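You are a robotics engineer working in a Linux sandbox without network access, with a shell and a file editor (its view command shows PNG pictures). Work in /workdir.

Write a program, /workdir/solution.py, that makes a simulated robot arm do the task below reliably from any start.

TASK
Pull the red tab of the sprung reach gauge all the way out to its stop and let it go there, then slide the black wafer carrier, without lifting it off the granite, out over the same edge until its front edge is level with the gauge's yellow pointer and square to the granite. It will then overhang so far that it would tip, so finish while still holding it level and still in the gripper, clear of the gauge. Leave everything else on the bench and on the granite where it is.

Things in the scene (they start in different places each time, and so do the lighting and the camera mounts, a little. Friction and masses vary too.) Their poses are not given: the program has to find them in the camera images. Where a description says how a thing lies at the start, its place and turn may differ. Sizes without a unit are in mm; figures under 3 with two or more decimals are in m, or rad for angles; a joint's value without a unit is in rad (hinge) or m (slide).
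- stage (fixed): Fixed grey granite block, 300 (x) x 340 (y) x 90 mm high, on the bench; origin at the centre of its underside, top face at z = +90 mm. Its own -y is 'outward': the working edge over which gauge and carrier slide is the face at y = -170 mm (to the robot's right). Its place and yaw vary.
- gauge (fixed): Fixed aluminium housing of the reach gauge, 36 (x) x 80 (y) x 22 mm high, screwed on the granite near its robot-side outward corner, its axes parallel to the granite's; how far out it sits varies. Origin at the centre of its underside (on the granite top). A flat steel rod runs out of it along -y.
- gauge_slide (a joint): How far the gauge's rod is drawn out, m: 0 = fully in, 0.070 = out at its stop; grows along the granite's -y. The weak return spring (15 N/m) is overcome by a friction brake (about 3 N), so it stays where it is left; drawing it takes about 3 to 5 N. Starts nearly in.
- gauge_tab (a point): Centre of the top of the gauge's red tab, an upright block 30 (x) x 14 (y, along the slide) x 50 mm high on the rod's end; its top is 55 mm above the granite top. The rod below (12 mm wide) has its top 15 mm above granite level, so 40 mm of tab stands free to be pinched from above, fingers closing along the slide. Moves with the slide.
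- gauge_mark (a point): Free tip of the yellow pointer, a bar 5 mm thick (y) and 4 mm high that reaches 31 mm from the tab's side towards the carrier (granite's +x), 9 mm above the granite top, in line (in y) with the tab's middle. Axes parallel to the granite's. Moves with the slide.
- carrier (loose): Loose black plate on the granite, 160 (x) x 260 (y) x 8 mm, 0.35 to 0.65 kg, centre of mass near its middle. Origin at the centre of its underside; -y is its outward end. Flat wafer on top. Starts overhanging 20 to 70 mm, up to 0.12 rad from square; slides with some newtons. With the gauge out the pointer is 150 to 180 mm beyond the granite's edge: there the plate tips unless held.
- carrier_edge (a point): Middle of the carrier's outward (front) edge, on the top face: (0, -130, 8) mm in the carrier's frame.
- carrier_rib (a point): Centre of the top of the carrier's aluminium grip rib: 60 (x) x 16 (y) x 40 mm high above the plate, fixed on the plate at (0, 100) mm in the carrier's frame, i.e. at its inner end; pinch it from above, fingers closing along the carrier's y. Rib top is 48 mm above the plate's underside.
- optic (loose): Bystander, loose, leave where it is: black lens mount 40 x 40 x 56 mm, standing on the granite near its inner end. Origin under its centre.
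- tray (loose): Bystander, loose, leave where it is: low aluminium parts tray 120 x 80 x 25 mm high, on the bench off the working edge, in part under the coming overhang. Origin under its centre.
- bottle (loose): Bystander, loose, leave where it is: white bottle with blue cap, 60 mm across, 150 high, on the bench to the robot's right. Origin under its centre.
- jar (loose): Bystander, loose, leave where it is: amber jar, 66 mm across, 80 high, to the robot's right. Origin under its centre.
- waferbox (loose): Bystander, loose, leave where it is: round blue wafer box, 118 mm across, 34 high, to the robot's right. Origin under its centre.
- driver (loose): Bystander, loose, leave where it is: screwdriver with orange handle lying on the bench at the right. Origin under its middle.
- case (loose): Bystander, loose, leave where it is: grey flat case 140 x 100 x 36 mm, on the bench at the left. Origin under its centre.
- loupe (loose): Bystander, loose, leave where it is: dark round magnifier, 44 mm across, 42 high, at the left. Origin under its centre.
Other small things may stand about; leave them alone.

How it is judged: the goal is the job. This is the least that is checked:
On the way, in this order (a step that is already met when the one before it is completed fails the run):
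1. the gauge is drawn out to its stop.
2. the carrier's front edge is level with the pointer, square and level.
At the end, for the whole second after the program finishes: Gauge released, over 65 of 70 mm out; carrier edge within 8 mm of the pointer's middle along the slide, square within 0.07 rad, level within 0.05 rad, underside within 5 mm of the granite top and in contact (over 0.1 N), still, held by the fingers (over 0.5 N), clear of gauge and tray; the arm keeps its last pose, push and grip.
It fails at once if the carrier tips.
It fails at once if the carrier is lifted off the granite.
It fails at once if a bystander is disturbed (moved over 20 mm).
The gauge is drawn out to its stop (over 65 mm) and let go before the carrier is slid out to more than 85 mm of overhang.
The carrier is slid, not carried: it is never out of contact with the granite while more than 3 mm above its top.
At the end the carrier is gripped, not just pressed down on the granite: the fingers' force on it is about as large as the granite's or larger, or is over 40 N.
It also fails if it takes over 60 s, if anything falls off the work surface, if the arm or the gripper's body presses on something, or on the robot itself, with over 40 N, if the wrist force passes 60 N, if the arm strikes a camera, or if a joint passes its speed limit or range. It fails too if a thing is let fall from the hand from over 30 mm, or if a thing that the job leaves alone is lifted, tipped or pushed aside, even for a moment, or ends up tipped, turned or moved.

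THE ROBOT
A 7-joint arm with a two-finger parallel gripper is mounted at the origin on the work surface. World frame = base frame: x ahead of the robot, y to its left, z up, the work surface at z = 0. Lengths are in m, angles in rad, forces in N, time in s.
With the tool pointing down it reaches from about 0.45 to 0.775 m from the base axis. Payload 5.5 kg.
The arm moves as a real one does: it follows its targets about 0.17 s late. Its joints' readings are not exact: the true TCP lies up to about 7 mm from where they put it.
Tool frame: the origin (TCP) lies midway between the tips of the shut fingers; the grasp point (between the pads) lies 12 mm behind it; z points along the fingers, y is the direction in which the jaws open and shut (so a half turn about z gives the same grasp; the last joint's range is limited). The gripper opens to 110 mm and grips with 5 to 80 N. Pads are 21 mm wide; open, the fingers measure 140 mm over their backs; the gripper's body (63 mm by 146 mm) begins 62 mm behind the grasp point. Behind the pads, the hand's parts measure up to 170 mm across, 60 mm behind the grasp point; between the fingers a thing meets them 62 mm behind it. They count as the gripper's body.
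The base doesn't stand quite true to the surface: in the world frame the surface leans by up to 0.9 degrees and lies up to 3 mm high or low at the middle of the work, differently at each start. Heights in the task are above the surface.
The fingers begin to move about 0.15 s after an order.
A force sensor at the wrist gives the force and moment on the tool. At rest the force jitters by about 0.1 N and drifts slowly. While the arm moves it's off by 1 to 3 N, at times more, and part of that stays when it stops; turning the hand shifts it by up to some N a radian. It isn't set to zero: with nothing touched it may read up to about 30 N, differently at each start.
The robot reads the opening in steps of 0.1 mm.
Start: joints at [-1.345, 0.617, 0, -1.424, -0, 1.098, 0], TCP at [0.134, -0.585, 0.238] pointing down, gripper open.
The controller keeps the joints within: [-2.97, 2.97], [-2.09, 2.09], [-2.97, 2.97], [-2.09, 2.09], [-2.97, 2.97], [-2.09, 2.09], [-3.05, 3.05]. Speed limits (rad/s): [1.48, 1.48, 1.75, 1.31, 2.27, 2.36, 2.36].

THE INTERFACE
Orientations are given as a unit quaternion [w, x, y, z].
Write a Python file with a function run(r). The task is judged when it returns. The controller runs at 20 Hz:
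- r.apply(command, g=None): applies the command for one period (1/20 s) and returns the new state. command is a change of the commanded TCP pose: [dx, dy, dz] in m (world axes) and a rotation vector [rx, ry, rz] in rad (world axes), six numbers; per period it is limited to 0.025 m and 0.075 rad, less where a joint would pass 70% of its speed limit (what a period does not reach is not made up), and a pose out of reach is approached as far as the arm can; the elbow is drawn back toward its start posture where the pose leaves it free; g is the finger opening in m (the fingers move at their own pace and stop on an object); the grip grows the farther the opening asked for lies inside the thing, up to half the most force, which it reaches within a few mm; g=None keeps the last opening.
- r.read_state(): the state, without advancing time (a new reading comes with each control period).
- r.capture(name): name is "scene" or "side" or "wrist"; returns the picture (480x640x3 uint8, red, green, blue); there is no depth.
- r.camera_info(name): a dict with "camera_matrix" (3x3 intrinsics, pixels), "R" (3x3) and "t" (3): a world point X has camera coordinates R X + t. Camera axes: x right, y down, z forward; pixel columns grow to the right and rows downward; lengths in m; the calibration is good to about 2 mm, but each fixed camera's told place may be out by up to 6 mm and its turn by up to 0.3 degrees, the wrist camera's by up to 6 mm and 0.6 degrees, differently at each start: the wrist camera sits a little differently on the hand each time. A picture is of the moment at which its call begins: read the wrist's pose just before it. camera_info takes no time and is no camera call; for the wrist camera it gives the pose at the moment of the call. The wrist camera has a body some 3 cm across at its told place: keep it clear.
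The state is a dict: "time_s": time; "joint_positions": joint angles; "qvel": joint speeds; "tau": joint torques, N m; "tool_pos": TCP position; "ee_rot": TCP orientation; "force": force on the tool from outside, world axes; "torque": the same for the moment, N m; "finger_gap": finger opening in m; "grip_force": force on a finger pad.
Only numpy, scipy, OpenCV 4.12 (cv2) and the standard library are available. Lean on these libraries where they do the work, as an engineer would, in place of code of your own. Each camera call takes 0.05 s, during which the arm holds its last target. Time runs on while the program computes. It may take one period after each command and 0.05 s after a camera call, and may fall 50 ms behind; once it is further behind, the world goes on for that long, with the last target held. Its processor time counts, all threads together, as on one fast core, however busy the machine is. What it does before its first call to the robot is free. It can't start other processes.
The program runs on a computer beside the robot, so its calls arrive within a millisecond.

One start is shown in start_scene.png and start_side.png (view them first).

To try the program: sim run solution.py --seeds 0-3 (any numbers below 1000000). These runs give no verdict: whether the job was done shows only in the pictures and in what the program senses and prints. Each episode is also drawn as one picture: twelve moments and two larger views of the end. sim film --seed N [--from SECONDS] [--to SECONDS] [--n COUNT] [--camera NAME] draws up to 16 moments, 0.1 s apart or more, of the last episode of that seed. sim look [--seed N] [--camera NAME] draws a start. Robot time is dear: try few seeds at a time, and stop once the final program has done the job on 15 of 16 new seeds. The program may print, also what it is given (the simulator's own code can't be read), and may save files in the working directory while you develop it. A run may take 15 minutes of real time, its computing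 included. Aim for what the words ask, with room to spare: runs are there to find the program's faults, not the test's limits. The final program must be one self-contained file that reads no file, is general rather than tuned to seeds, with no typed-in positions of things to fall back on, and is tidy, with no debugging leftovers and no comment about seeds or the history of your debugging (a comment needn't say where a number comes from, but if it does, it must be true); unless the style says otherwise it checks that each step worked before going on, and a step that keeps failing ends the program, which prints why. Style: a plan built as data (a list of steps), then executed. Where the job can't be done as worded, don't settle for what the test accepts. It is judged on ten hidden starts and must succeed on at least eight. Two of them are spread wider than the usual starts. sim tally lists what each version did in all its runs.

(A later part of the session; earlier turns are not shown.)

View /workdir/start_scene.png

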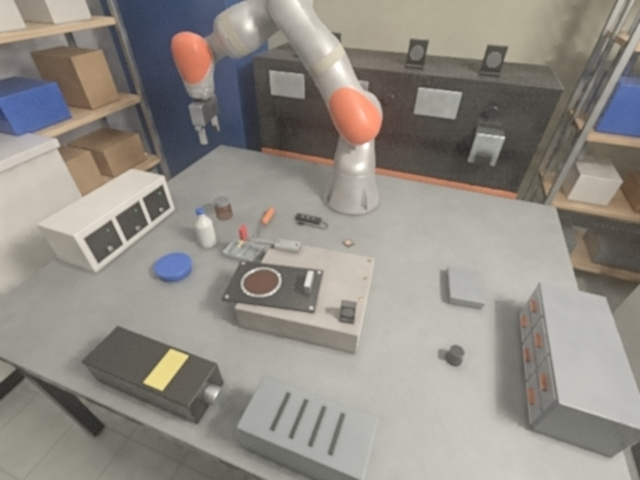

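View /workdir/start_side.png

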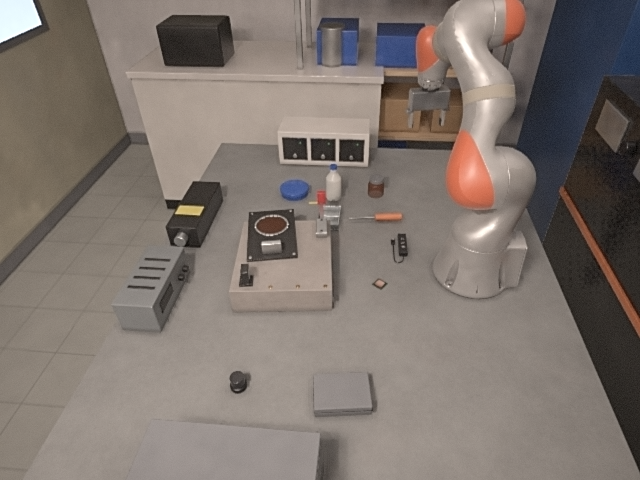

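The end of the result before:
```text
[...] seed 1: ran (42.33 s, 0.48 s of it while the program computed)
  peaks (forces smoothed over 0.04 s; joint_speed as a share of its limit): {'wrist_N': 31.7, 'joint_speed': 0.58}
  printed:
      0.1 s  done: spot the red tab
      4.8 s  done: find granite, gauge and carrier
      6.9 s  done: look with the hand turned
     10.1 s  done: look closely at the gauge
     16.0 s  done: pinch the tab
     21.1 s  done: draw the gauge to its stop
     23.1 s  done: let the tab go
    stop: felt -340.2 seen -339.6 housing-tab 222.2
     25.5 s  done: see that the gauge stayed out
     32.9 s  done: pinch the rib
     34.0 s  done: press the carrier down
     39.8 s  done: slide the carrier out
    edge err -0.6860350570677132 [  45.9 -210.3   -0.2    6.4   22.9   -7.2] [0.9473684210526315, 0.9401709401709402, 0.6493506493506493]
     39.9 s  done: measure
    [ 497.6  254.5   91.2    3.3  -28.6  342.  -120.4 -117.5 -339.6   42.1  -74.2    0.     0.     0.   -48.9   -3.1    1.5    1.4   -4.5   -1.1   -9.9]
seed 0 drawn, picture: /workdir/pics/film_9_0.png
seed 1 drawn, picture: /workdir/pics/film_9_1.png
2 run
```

```bash
cd /workdir; cat > pl.py <<'E'
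import pickle,sys,numpy as np,solution as S
np.set_printoptions(precision=1,suppress=True,linewidth=200)
log,pics,p=pickle.load(open(sys.argv[1],'rb'))
A,o=S.pose_of(p[:6]); cmd=log[0][0]['tool_pos']*1
t0,t1,k=map(float,sys.argv[2:5])
for i,(s,c,g,z) in enumerate(log):
    cmd=cmd+c[:3]
    if t0<=s['time_s']<=t1 and i%k==0: print('%.2f'%s['time_s'],(cmd-o)@A*1e3,(s['tool_pos']-o)@A*1e3,(s['force']-z)@A,np.round(s['torque']@A*100),'%.1f %.1f'%(s['finger_gap']*1e3,s['grip_force']))
E
python3 pl.py e/r000.pk 14.8 22 2;echo; python3 pl.py e/r000.pk 31.5 41 3; python3 -c "import matplotlib"
```

View /workdir/pics/film_9_0.png

```text
14.84 [-120.1 -265.9   29. ] [-120.1 -265.9   29. ] [ 0.1 -0.4 -0.2] [15. 21. -6.] 46.0 0.0
14.94 [-120.1 -265.9   29. ] [-120.1 -265.9   29. ] [ 0.1 -0.5 -0.1] [15. 21. -6.] 46.0 0.0
15.04 [-120.1 -265.9   29. ] [-120.1 -265.9   29. ] [-0.   0.1 -0.1] [15. 21. -6.] 46.0 0.0
15.14 [-120.1 -265.9   29. ] [-120.1 -265.9   29. ] [-0.   0.1 -0. ] [15. 20. -6.] 44.8 0.0
15.24 [-120.1 -265.9   29. ] [-120.1 -265.9   29. ] [0.1 0.1 0. ] [15. 21. -6.] 41.3 0.0
15.34 [-120.1 -265.9   29. ] [-120.1 -265.9   29. ] [-0.  0. -0.] [16. 20. -6.] 37.5 0.0
15.44 [-120.1 -265.9   29. ] [-120.1 -265.9   29. ] [-0.   0.1  0. ] [15. 20. -6.] 33.6 0.0
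15.54 [-120.1 -265.9   29. ] [-120.1 -265.9   29. ] [0. 0. 0.] [15. 20. -6.] 29.9 0.0
15.64 [-120.1 -265.9   29. ] [-120.1 -265.9   29. ] [ 0. -0.  0.] [16. 21. -6.] 26.1 0.0
15.74 [-120.1 -265.9   29. ] [-120.1 -265.9   29. ] [ 0.1  0.  -0. ] [15. 21. -6.] 22.2 0.0
15.84 [-120.1 -265.9   29. ] [-120.1 -265.9   29. ] [ 0.   0.1 -0.1] [16. 21. -6.] 18.5 0.0
15.94 [-120.1 -265.9   29. ] [-120.1 -265.7   29. ] [ 0.1  3.5 -0.2] [ 78.  19. -10.] 14.7 1.6
16.04 [-120.1 -265.9   29. ] [-120.1 -265.8   29. ] [ 0.4  3.3 -0.1] [ 88.  14. -52.] 13.9 40.0
16.14 [-120.1 -265.9   29. ] [-120.1 -265.7   29. ] [ 0.5  3.4 -0.1] [ 88.  14. -51.] 13.9 40.0
16.24 [-120.1 -265.9   29. ] [-120.1 -265.8   29. ] [ 0.4  3.3 -0.1] [ 88.  14. -51.] 13.9 40.0
16.34 [-120.1 -265.9   29. ] [-120.1 -265.8   29. ] [ 0.4  3.3 -0.2] [ 88.  14. -52.] 13.9 40.0
16.44 [-120.1 -266.6   29. ] [-120.1 -265.8   29. ] [ 0.2  3.3 -0.1] [ 88.  14. -52.] 13.9 40.0
16.54 [-120.1 -268.4   29. ] [-120.1 -266.2   29. ] [0.1 3.7 0.1] [ 90.  18. -53.] 13.9 40.0
16.64 [-120.1 -271.1   29. ] [-120.1 -267.4   29. ] [-0.5  3.9  0.6] [ 92.  29. -54.] 13.9 40.0
16.74 [-120.1 -274.1   29. ] [-120.1 -269.6   29. ] [-0.8  3.9  0.8] [ 92.  35. -54.] 13.9 40.0
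16.84 [-120.1 -277.1   29. ] [-120.2 -272.3   29. ] [-0.6  3.8  1. ] [ 92.  40. -53.] 13.9 40.0
16.94 [-120.1 -280.1   29. ] [-120.2 -275.2   29. ] [-1.3  3.2  0.6] [ 91.  45. -53.] 13.9 40.0
17.04 [-120.1 -283.1   29. ] [-120.2 -278.2   29. ] [-1.6  3.4  1.6] [ 92.  49. -53.] 13.9 40.0
17.14 [-120.1 -286.1   29.1] [-120.3 -281.2   29. ] [-1.7  4.3  1.1] [ 91.  52. -53.] 13.9 40.0
17.24 [-120.2 -289.1   29.1] [-120.3 -284.2   29. ] [-2.   3.5  0.7] [ 91.  55. -53.] 13.9 40.0
17.34 [-120.2 -292.1   29.1] [-120.4 -287.2   29. ] [-2.1  3.6 -0.2] [ 90.  56. -53.] 13.9 40.0
17.44 [-120.2 -295.1   29.1] [-120.4 -290.2   29. ] [-2.4  3.5 -0.5] [ 90.  58. -52.] 13.9 40.0
17.54 [-120.3 -298.1   29.1] [-120.5 -293.2   29. ] [-2.5  4.4 -0.3] [ 91.  60. -52.] 13.9 40.0
17.64 [-120.3 -301.1   29.1] [-120.5 -296.2   29. ] [-2.3  4.5  0.2] [ 91.  63. -52.] 13.9 40.0
17.74 [-120.4 -304.1   29.1] [-120.5 -299.2   29. ] [-3.3  4.   1. ] [ 92.  66. -52.] 13.9 40.0
17.84 [-120.4 -306.1   29.1] [-120.6 -302.1   29. ] [-2.7  4.4  1.1] [ 92.  67. -53.] 13.9 40.0
17.94 [-120.4 -307.1   29.1] [-120.6 -304.6   29. ] [-2.6  4.2  1. ] [ 90.  62. -52.] 13.9 40.0
18.04 [-120.5 -308.1   29.1] [-120.7 -306.1   29. ] [-2.2  4.   0.4] [ 90.  57. -52.] 13.9 40.0
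18.14 [-120.5 -309.1   29.1] [-120.7 -307.3   29.1] [-2.4  4.  -0.2] [ 90.  52. -53.] 13.9 40.0
18.24 [-120.5 -310.1   29.1] [-120.7 -308.3   29.1] [-2.3  3.7 -1. ] [ 90.  49. -54.] 13.9 40.0
18.34 [-120.6 -311.1   29.1] [-120.7 -309.3   29.1] [-1.7  3.8 -0.5] [ 89.  46. -53.] 13.9 40.0
18.44 [-120.6 -312.1   29.1] [-120.8 -310.4   29.1] [-1.9  4.2 -0.2] [ 89.  45. -54.] 13.9 40.0
18.54 [-120.6 -313.1   29.1] [-120.8 -311.3   29.1] [-1.7  4.1  0.2] [ 90.  44. -53.] 13.9 40.0
18.64 [-120.6 -314.1   29.1] [-120.8 -312.3   29.1] [-1.8  4.4 -0.2] [ 90.  43. -53.] 13.9 40.0
18.74 [-120.7 -315.1   29.1] [-120.8 -313.4   29.1] [-1.6  4.1  0.1] [ 91.  42. -53.] 13.9 40.0
18.84 [-120.7 -316.1   29.1] [-120.8 -314.4   29.1] [-1.7  4.5 -0.3] [ 91.  40. -53.] 13.9 40.0
18.94 [-120.7 -317.1   29.1] [-120.9 -315.3   29. ] [-1.   4.2 -0.1] [ 91.  38. -53.] 13.9 40.0
19.04 [-120.7 -318.1   29.1] [-120.9 -316.3   29.1] [-1.4  4.  -0.1] [ 90.  39. -53.] 13.9 40.0
19.14 [-120.8 -319.1   29.1] [-120.9 -317.3   29.1] [-1.4  4.   0.1] [ 91.  38. -53.] 13.9 40.0
19.24 [-120.8 -320.1   29.1] [-120.9 -318.3   29.1] [-1.7  4.5  0.3] [ 92.  39. -53.] 13.9 40.0
19.34 [-120.8 -321.1   29.1] [-120.9 -319.3   29.1] [-1.4  4.1 -0.5] [ 91.  38. -53.] 13.9 40.0
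19.44 [-120.8 -322.1   29.1] [-120.9 -320.3   29.1] [-1.3  4.4 -0.1] [ 91.  37. -53.] 13.9 40.0
19.54 [-120.8 -323.1   29.1] [-121.  -321.3   29.1] [-1.   4.3  0.4] [ 92.  36. -53.] 13.9 40.0
19.64 [-120.9 -324.1   29.1] [-121.  -322.3   29.1] [-1.1  4.8  0.4] [ 92.  36. -54.] 13.9 40.0
19.74 [-120.9 -325.1   29.1] [-121.  -323.3   29.1] [-1.4  4.3  0.4] [ 92.  36. -53.] 13.9 40.0
19.84 [-120.9 -326.1   29.1] [-121.  -324.3   29.1] [-1.3  4.2 -0.1] [ 92.  36. -54.] 13.9 40.0
19.94 [-120.9 -327.1   29.1] [-121. -325.   29.] [ 0.3 17.5 -0.3] [337.   5. -59.] 13.9 40.0
20.04 [-120.9 -327.1   29.1] [-121.1 -325.2   29. ] [ 1.4 30.1  0.2] [567. -20. -65.] 13.9 40.0
20.14 [-120.9 -327.1   29.1] [-121.1 -325.2   29. ] [ 1.8 34.3  0.6] [645. -29. -68.] 13.9 40.0
20.24 [-120.9 -327.1   29.1] [-121.1 -325.3   29. ] [ 1.9 35.7  0.7] [666. -31. -69.] 13.9 40.1
20.34 [-120.9 -326.8   29.1] [-121.1 -325.2   29. ] [ 2.  35.4  0.7] [661. -31. -69.] 13.9 40.1
20.44 [-120.9 -326.5   29.1] [-121.  -325.2   29. ] [ 2.  33.   0.5] [613. -31. -68.] 13.9 40.0
20.54 [-120.9 -326.2   29.1] [-121.  -325.1   29. ] [ 1.8 28.8  0.4] [538. -27. -67.] 13.9 40.0
20.64 [-120.9 -325.9   29.1] [-121.  -325.1   29. ] [ 1.6 24.3  0.1] [459. -19. -64.] 13.9 40.0
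20.74 [-120.9 -325.6   29.1] [-121. -325.   29.] [ 1.  20.1 -0.1] [377. -11. -62.] 13.9 40.0
20.84 [-120.9 -325.3   29.1] [-121.  -324.9   29. ] [ 0.8 15.7  0. ] [297.  -2. -60.] 13.9 40.0
20.94 [-120.9 -325.    29.1] [-121.  -324.9   29. ] [ 0.3 11.2 -0.3] [216.   6. -58.] 13.9 40.0
21.04 [-120.9 -324.7   29.1] [-121.  -324.8   29.1] [-0.1  7.  -0.3] [137.  15. -56.] 13.9 40.0
21.14 [-120.9 -324.6   29.1] [-121.  -324.7   29.1] [-0.5  2.7 -0.2] [ 56.  24. -53.] 13.9 40.0
21.24 [-120.9 -324.6   29.1] [-121.  -324.7   29.1] [-0.6  0.2 -0.5] [ 13.  27. -50.] 13.9 40.0
21.34 [-120.9 -324.6   29.1] [-121.  -324.7   29.1] [-0.6 -0.4 -0.6] [  2.  29. -51.] 13.9 40.0
21.44 [-120.9 -324.6   29.1] [-121.  -324.7   29.1] [-0.7 -0.6 -0.5] [ -3.  29. -50.] 13.9 40.0
21.54 [-120.9 -324.6   29.1] [-120.9 -324.6   29.1] [0.  0.3 0.2] [17. 20. -6.] 18.3 0.0
21.64 [-120.9 -324.6   29.1] [-120.9 -324.6   29.1] [ 0.1  0.4 -0. ] [17. 21. -6.] 24.0 0.0
21.74 [-120.9 -324.6   29.1] [-120.9 -324.6   29.1] [0.  0.3 0. ] [16. 20. -6.] 29.9 0.0
21.84 [-120.9 -324.6   29.1] [-120.9 -324.6   29.1] [0.2 0.4 0. ] [16. 20. -6.] 35.7 0.0
21.94 [-120.9 -324.6   29.1] [-120.9 -324.6   29.1] [0.1 0.4 0. ] [16. 21. -6.] 41.6 0.0

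31.54 [51.6 28.5 22. ] [51.6 28.5 22. ] [ 0.2 -0.   0.1] [15. 22. -7.] 46.0 0.0
31.69 [51.6 28.5 22. ] [51.6 28.5 22. ] [0.2 0.  0.1] [14. 22. -6.] 46.0 0.0
31.84 [51.6 28.5 22. ] [51.6 28.5 22. ] [-0.1 -0.   0. ] [15. 22. -6.] 46.0 0.0
31.99 [51.6 28.5 22. ] [51.6 28.5 22. ] [ 0.1 -0.1  0. ] [15. 22. -6.] 41.3 0.0
32.14 [51.6 28.5 22. ] [51.6 28.5 22. ] [ 0.  -0.1  0. ] [14. 23. -6.] 35.6 0.0
32.29 [51.6 28.5 22. ] [51.6 28.5 22. ] [ 0. -0.  0.] [14. 22. -7.] 29.9 0.0
32.44 [51.6 28.5 22. ] [51.6 28.5 22. ] [ 0.  -0.1  0. ] [15. 22. -6.] 24.2 0.0
32.59 [51.6 28.5 22. ] [51.6 28.5 22. ] [ 0.3 -1.4  0.3] [-8. 19. -7.] 18.5 0.7
32.74 [51.6 28.5 22. ] [51.6 28.5 22. ] [ 0.1 -0.8  0.3] [46. 26. -6.] 15.8 40.0
32.89 [51.6 28.5 22. ] [51.6 28.5 22. ] [ 0.1 -1.   0.4] [45. 27. -5.] 15.8 40.0
33.04 [51.6 28.5 22. ] [51.6 28.5 22. ] [ 0.1 -1.   0.2] [45. 27. -5.] 15.8 40.0
33.19 [51.6 28.5 21.8] [51.6 28.5 22. ] [-0.2 -1.2  1.7] [41. 35. -5.] 15.8 40.0
33.34 [51.6 28.5 21.7] [51.6 28.5 22. ] [-1.5 -1.8  5.4] [31. 60. -5.] 15.8 40.0
33.49 [51.6 28.5 21.7] [51.6 28.5 21.9] [-2.5 -2.1  7.8] [24. 78. -6.] 15.8 40.0
33.64 [51.6 28.5 21.7] [51.6 28.5 21.9] [-2.8 -2.3  8.5] [21. 84. -5.] 15.8 40.0
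33.79 [51.6 28.5 21.7] [51.6 28.5 21.9] [-2.9 -2.3  8.6] [21. 83. -5.] 15.8 40.0
33.94 [51.6 28.5 21.7] [51.6 28.5 21.9] [-2.8 -2.2  8.2] [21. 83. -5.] 15.8 40.0
34.09 [51.6 28.5 21.7] [51.6 28.5 21.9] [-2.6 -2.2  8. ] [22. 81. -5.] 15.8 40.0
34.24 [51.6 28.3 21.7] [51.6 28.5 21.9] [-2.5 -2.2  8. ] [22. 79. -5.] 15.8 40.0
34.39 [51.6 25.7 21.7] [51.7 28.3 22. ] [-0.3  2.2  4.8] [102.  33.  -1.] 15.8 40.0
34.54 [51.6 20.8 21.6] [51.8 25.8 21.9] [-0.4  3.4  5.6] [106.  29.  -4.] 15.8 39.9
34.69 [51.6 15.  21.6] [51.8 21.3 21.9] [0.1 2.7 6.3] [105.  28.  -3.] 15.8 39.9
34.84 [51.6  9.4 21.5] [51.8 15.7 21.9] [0.1 3.6 6.5] [104.  26.  -3.] 15.8 39.9
34.99 [51.6  5.2 21.5] [51.8 10.3 21.9] [0.4 2.9 6. ] [102.  24.  -2.] 15.8 39.9
35.14 [51.6  3.5 21.5] [51.9  6.1 21.9] [1.3 2.5 7.2] [99. 24. -2.] 15.8 39.9
35.29 [51.6  3.1 21.5] [51.9  4.3 21.9] [0.2 3.4 8. ] [101.  23.  -2.] 15.8 39.9
35.44 [51.6  1.7 21.5] [51.9  3.5 21.9] [0.3 3.8 7.8] [108.  25.  -5.] 15.8 39.9
35.59 [51.6 -0.5 21.5] [51.8  2.1 21.8] [0.4 3.9 8.1] [110.  29.  -8.] 15.8 39.9
35.74 [51.6 -3.4 21.5] [51.8 -0.  21.8] [0.  4.3 7.8] [111.  29.  -9.] 15.8 39.9
35.89 [51.6 -6.9 21.5] [51.9 -2.9 21.8] [0.2 4.1 8.3] [111.  28.  -9.] 15.8 39.9
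36.04 [ 51.6 -11.1  21.5] [51.9 -6.4 21.8] [0.4 4.5 8.3] [109.  28.  -8.] 15.8 39.9
36.19 [ 51.6 -15.7  21.5] [ 51.9 -10.5  21.8] [-0.1  4.2  7.6] [108.  28.  -8.] 15.8 39.9
36.34 [ 51.6 -20.8  21.4] [ 51.9 -15.1  21.8] [0.  3.7 7.8] [108.  28.  -8.] 15.8 39.9
36.49 [ 51.6 -26.2  21.4] [ 51.9 -20.1  21.8] [0.3 3.9 7.8] [109.  27.  -8.] 15.8 39.9
36.64 [ 51.6 -31.8  21.4] [ 51.9 -25.4  21.8] [0.3 3.9 7.4] [108.  26.  -8.] 15.8 39.9
36.79 [ 51.6 -37.6  21.4] [ 51.9 -31.1  21.8] [0.2 4.4 7.6] [107.  25.  -8.] 15.8 39.9
36.94 [ 51.6 -43.6  21.4] [ 51.9 -36.9  21.8] [0.6 4.4 8. ] [108.  26.  -8.] 15.8 39.9
37.09 [ 51.6 -49.6  21.4] [ 51.9 -42.8  21.8] [0.6 3.9 8.2] [106.  24.  -8.] 15.8 39.9
37.24 [ 51.6 -55.5  21.4] [ 51.9 -48.8  21.8] [-0.2  3.8  8. ] [103.  24.  -7.] 15.8 39.9
37.39 [ 51.6 -61.2  21.4] [ 51.9 -54.7  21.8] [0.5 3.7 7.9] [102.  23.  -6.] 15.8 39.9
37.54 [ 51.6 -66.8  21.4] [ 51.9 -60.5  21.8] [0.4 3.4 7.4] [103.  23.  -6.] 15.8 39.9
37.69 [ 51.6 -72.1  21.4] [ 51.9 -66.   21.8] [0.2 3.8 8. ] [102.  23.  -7.] 15.8 39.9
37.84 [ 51.6 -77.   21.4] [ 51.9 -71.3  21.8] [0.1 4.1 8.2] [102.  21.  -6.] 15.8 39.9
37.99 [ 51.6 -81.5  21.4] [ 51.9 -76.3  21.8] [0.6 4.4 7.6] [101.  22.  -7.] 15.8 39.9
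38.14 [ 51.6 -85.5  21.4] [ 51.9 -80.8  21.7] [-0.   4.3  7.8] [99. 20. -6.] 15.8 39.9
38.29 [ 51.6 -88.8  21.4] [ 51.9 -84.8  21.7] [0.1 4.5 7.4] [99. 19. -7.] 15.8 39.9
38.44 [ 51.6 -91.5  21.4] [ 51.9 -88.1  21.7] [0.7 3.7 7.9] [98. 19. -6.] 15.8 39.9
38.59 [ 51.6 -93.4  21.4] [ 51.9 -90.9  21.7] [0.2 3.9 7.4] [97. 20. -7.] 15.8 39.9
38.74 [ 51.6 -94.5  21.4] [ 51.9 -92.8  21.7] [0.3 4.4 7.7] [97. 19. -7.] 15.8 39.9
38.89 [ 51.6 -94.7  21.4] [ 51.9 -93.9  21.7] [0.4 3.9 8.1] [98. 19. -7.] 15.8 39.9
39.04 [ 51.6 -94.7  21.4] [ 51.9 -94.2  21.7] [0.4 4.4 7.9] [99. 19. -7.] 15.8 39.9
39.19 [ 51.6 -94.7  21.4] [ 51.9 -94.3  21.7] [0.4 4.5 8. ] [100.  20.  -7.] 15.8 39.9
39.34 [ 51.6 -94.7  21.4] [ 51.9 -94.3  21.7] [0.4 4.5 8.1] [100.  19.  -8.] 15.8 39.9
39.49 [ 51.6 -94.7  21.4] [ 51.9 -94.3  21.7] [0.3 4.5 8.1] [100.  19.  -8.] 15.8 39.9
39.86 [ 51.6 -94.7  21.4] [ 51.9 -94.3  21.7] [0.3 4.5 8.1] [101.  19.  -8.] 15.8 39.9
40.01 [ 51.6 -94.7  21.4] [ 51.9 -94.3  21.7] [0.3 4.5 8. ] [100.  18.  -8.] 15.8 39.9
40.16 [ 51.6 -94.7  21.4] [ 51.9 -94.3  21.7] [0.3 4.5 8. ] [100.  19.  -9.] 15.8 39.9
40.31 [ 51.6 -94.7  21.4] [ 51.9 -94.3  21.7] [0.4 4.5 8. ] [99. 18. -8.] 15.8 39.9
40.46 [ 51.6 -94.7  21.4] [ 51.9 -94.3  21.7] [0.3 4.6 8.1] [100.  19.  -8.] 15.8 39.9
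40.61 [ 51.6 -94.7  21.4] [ 51.9 -94.3  21.7] [0.4 4.5 8. ] [100.  18.  -8.] 15.8 39.9
Traceback (most recent call last):
  File "<string>", line 1, in <module>
    import matplotlib
ModuleNotFoundError: No module named 'matplotlib'
```

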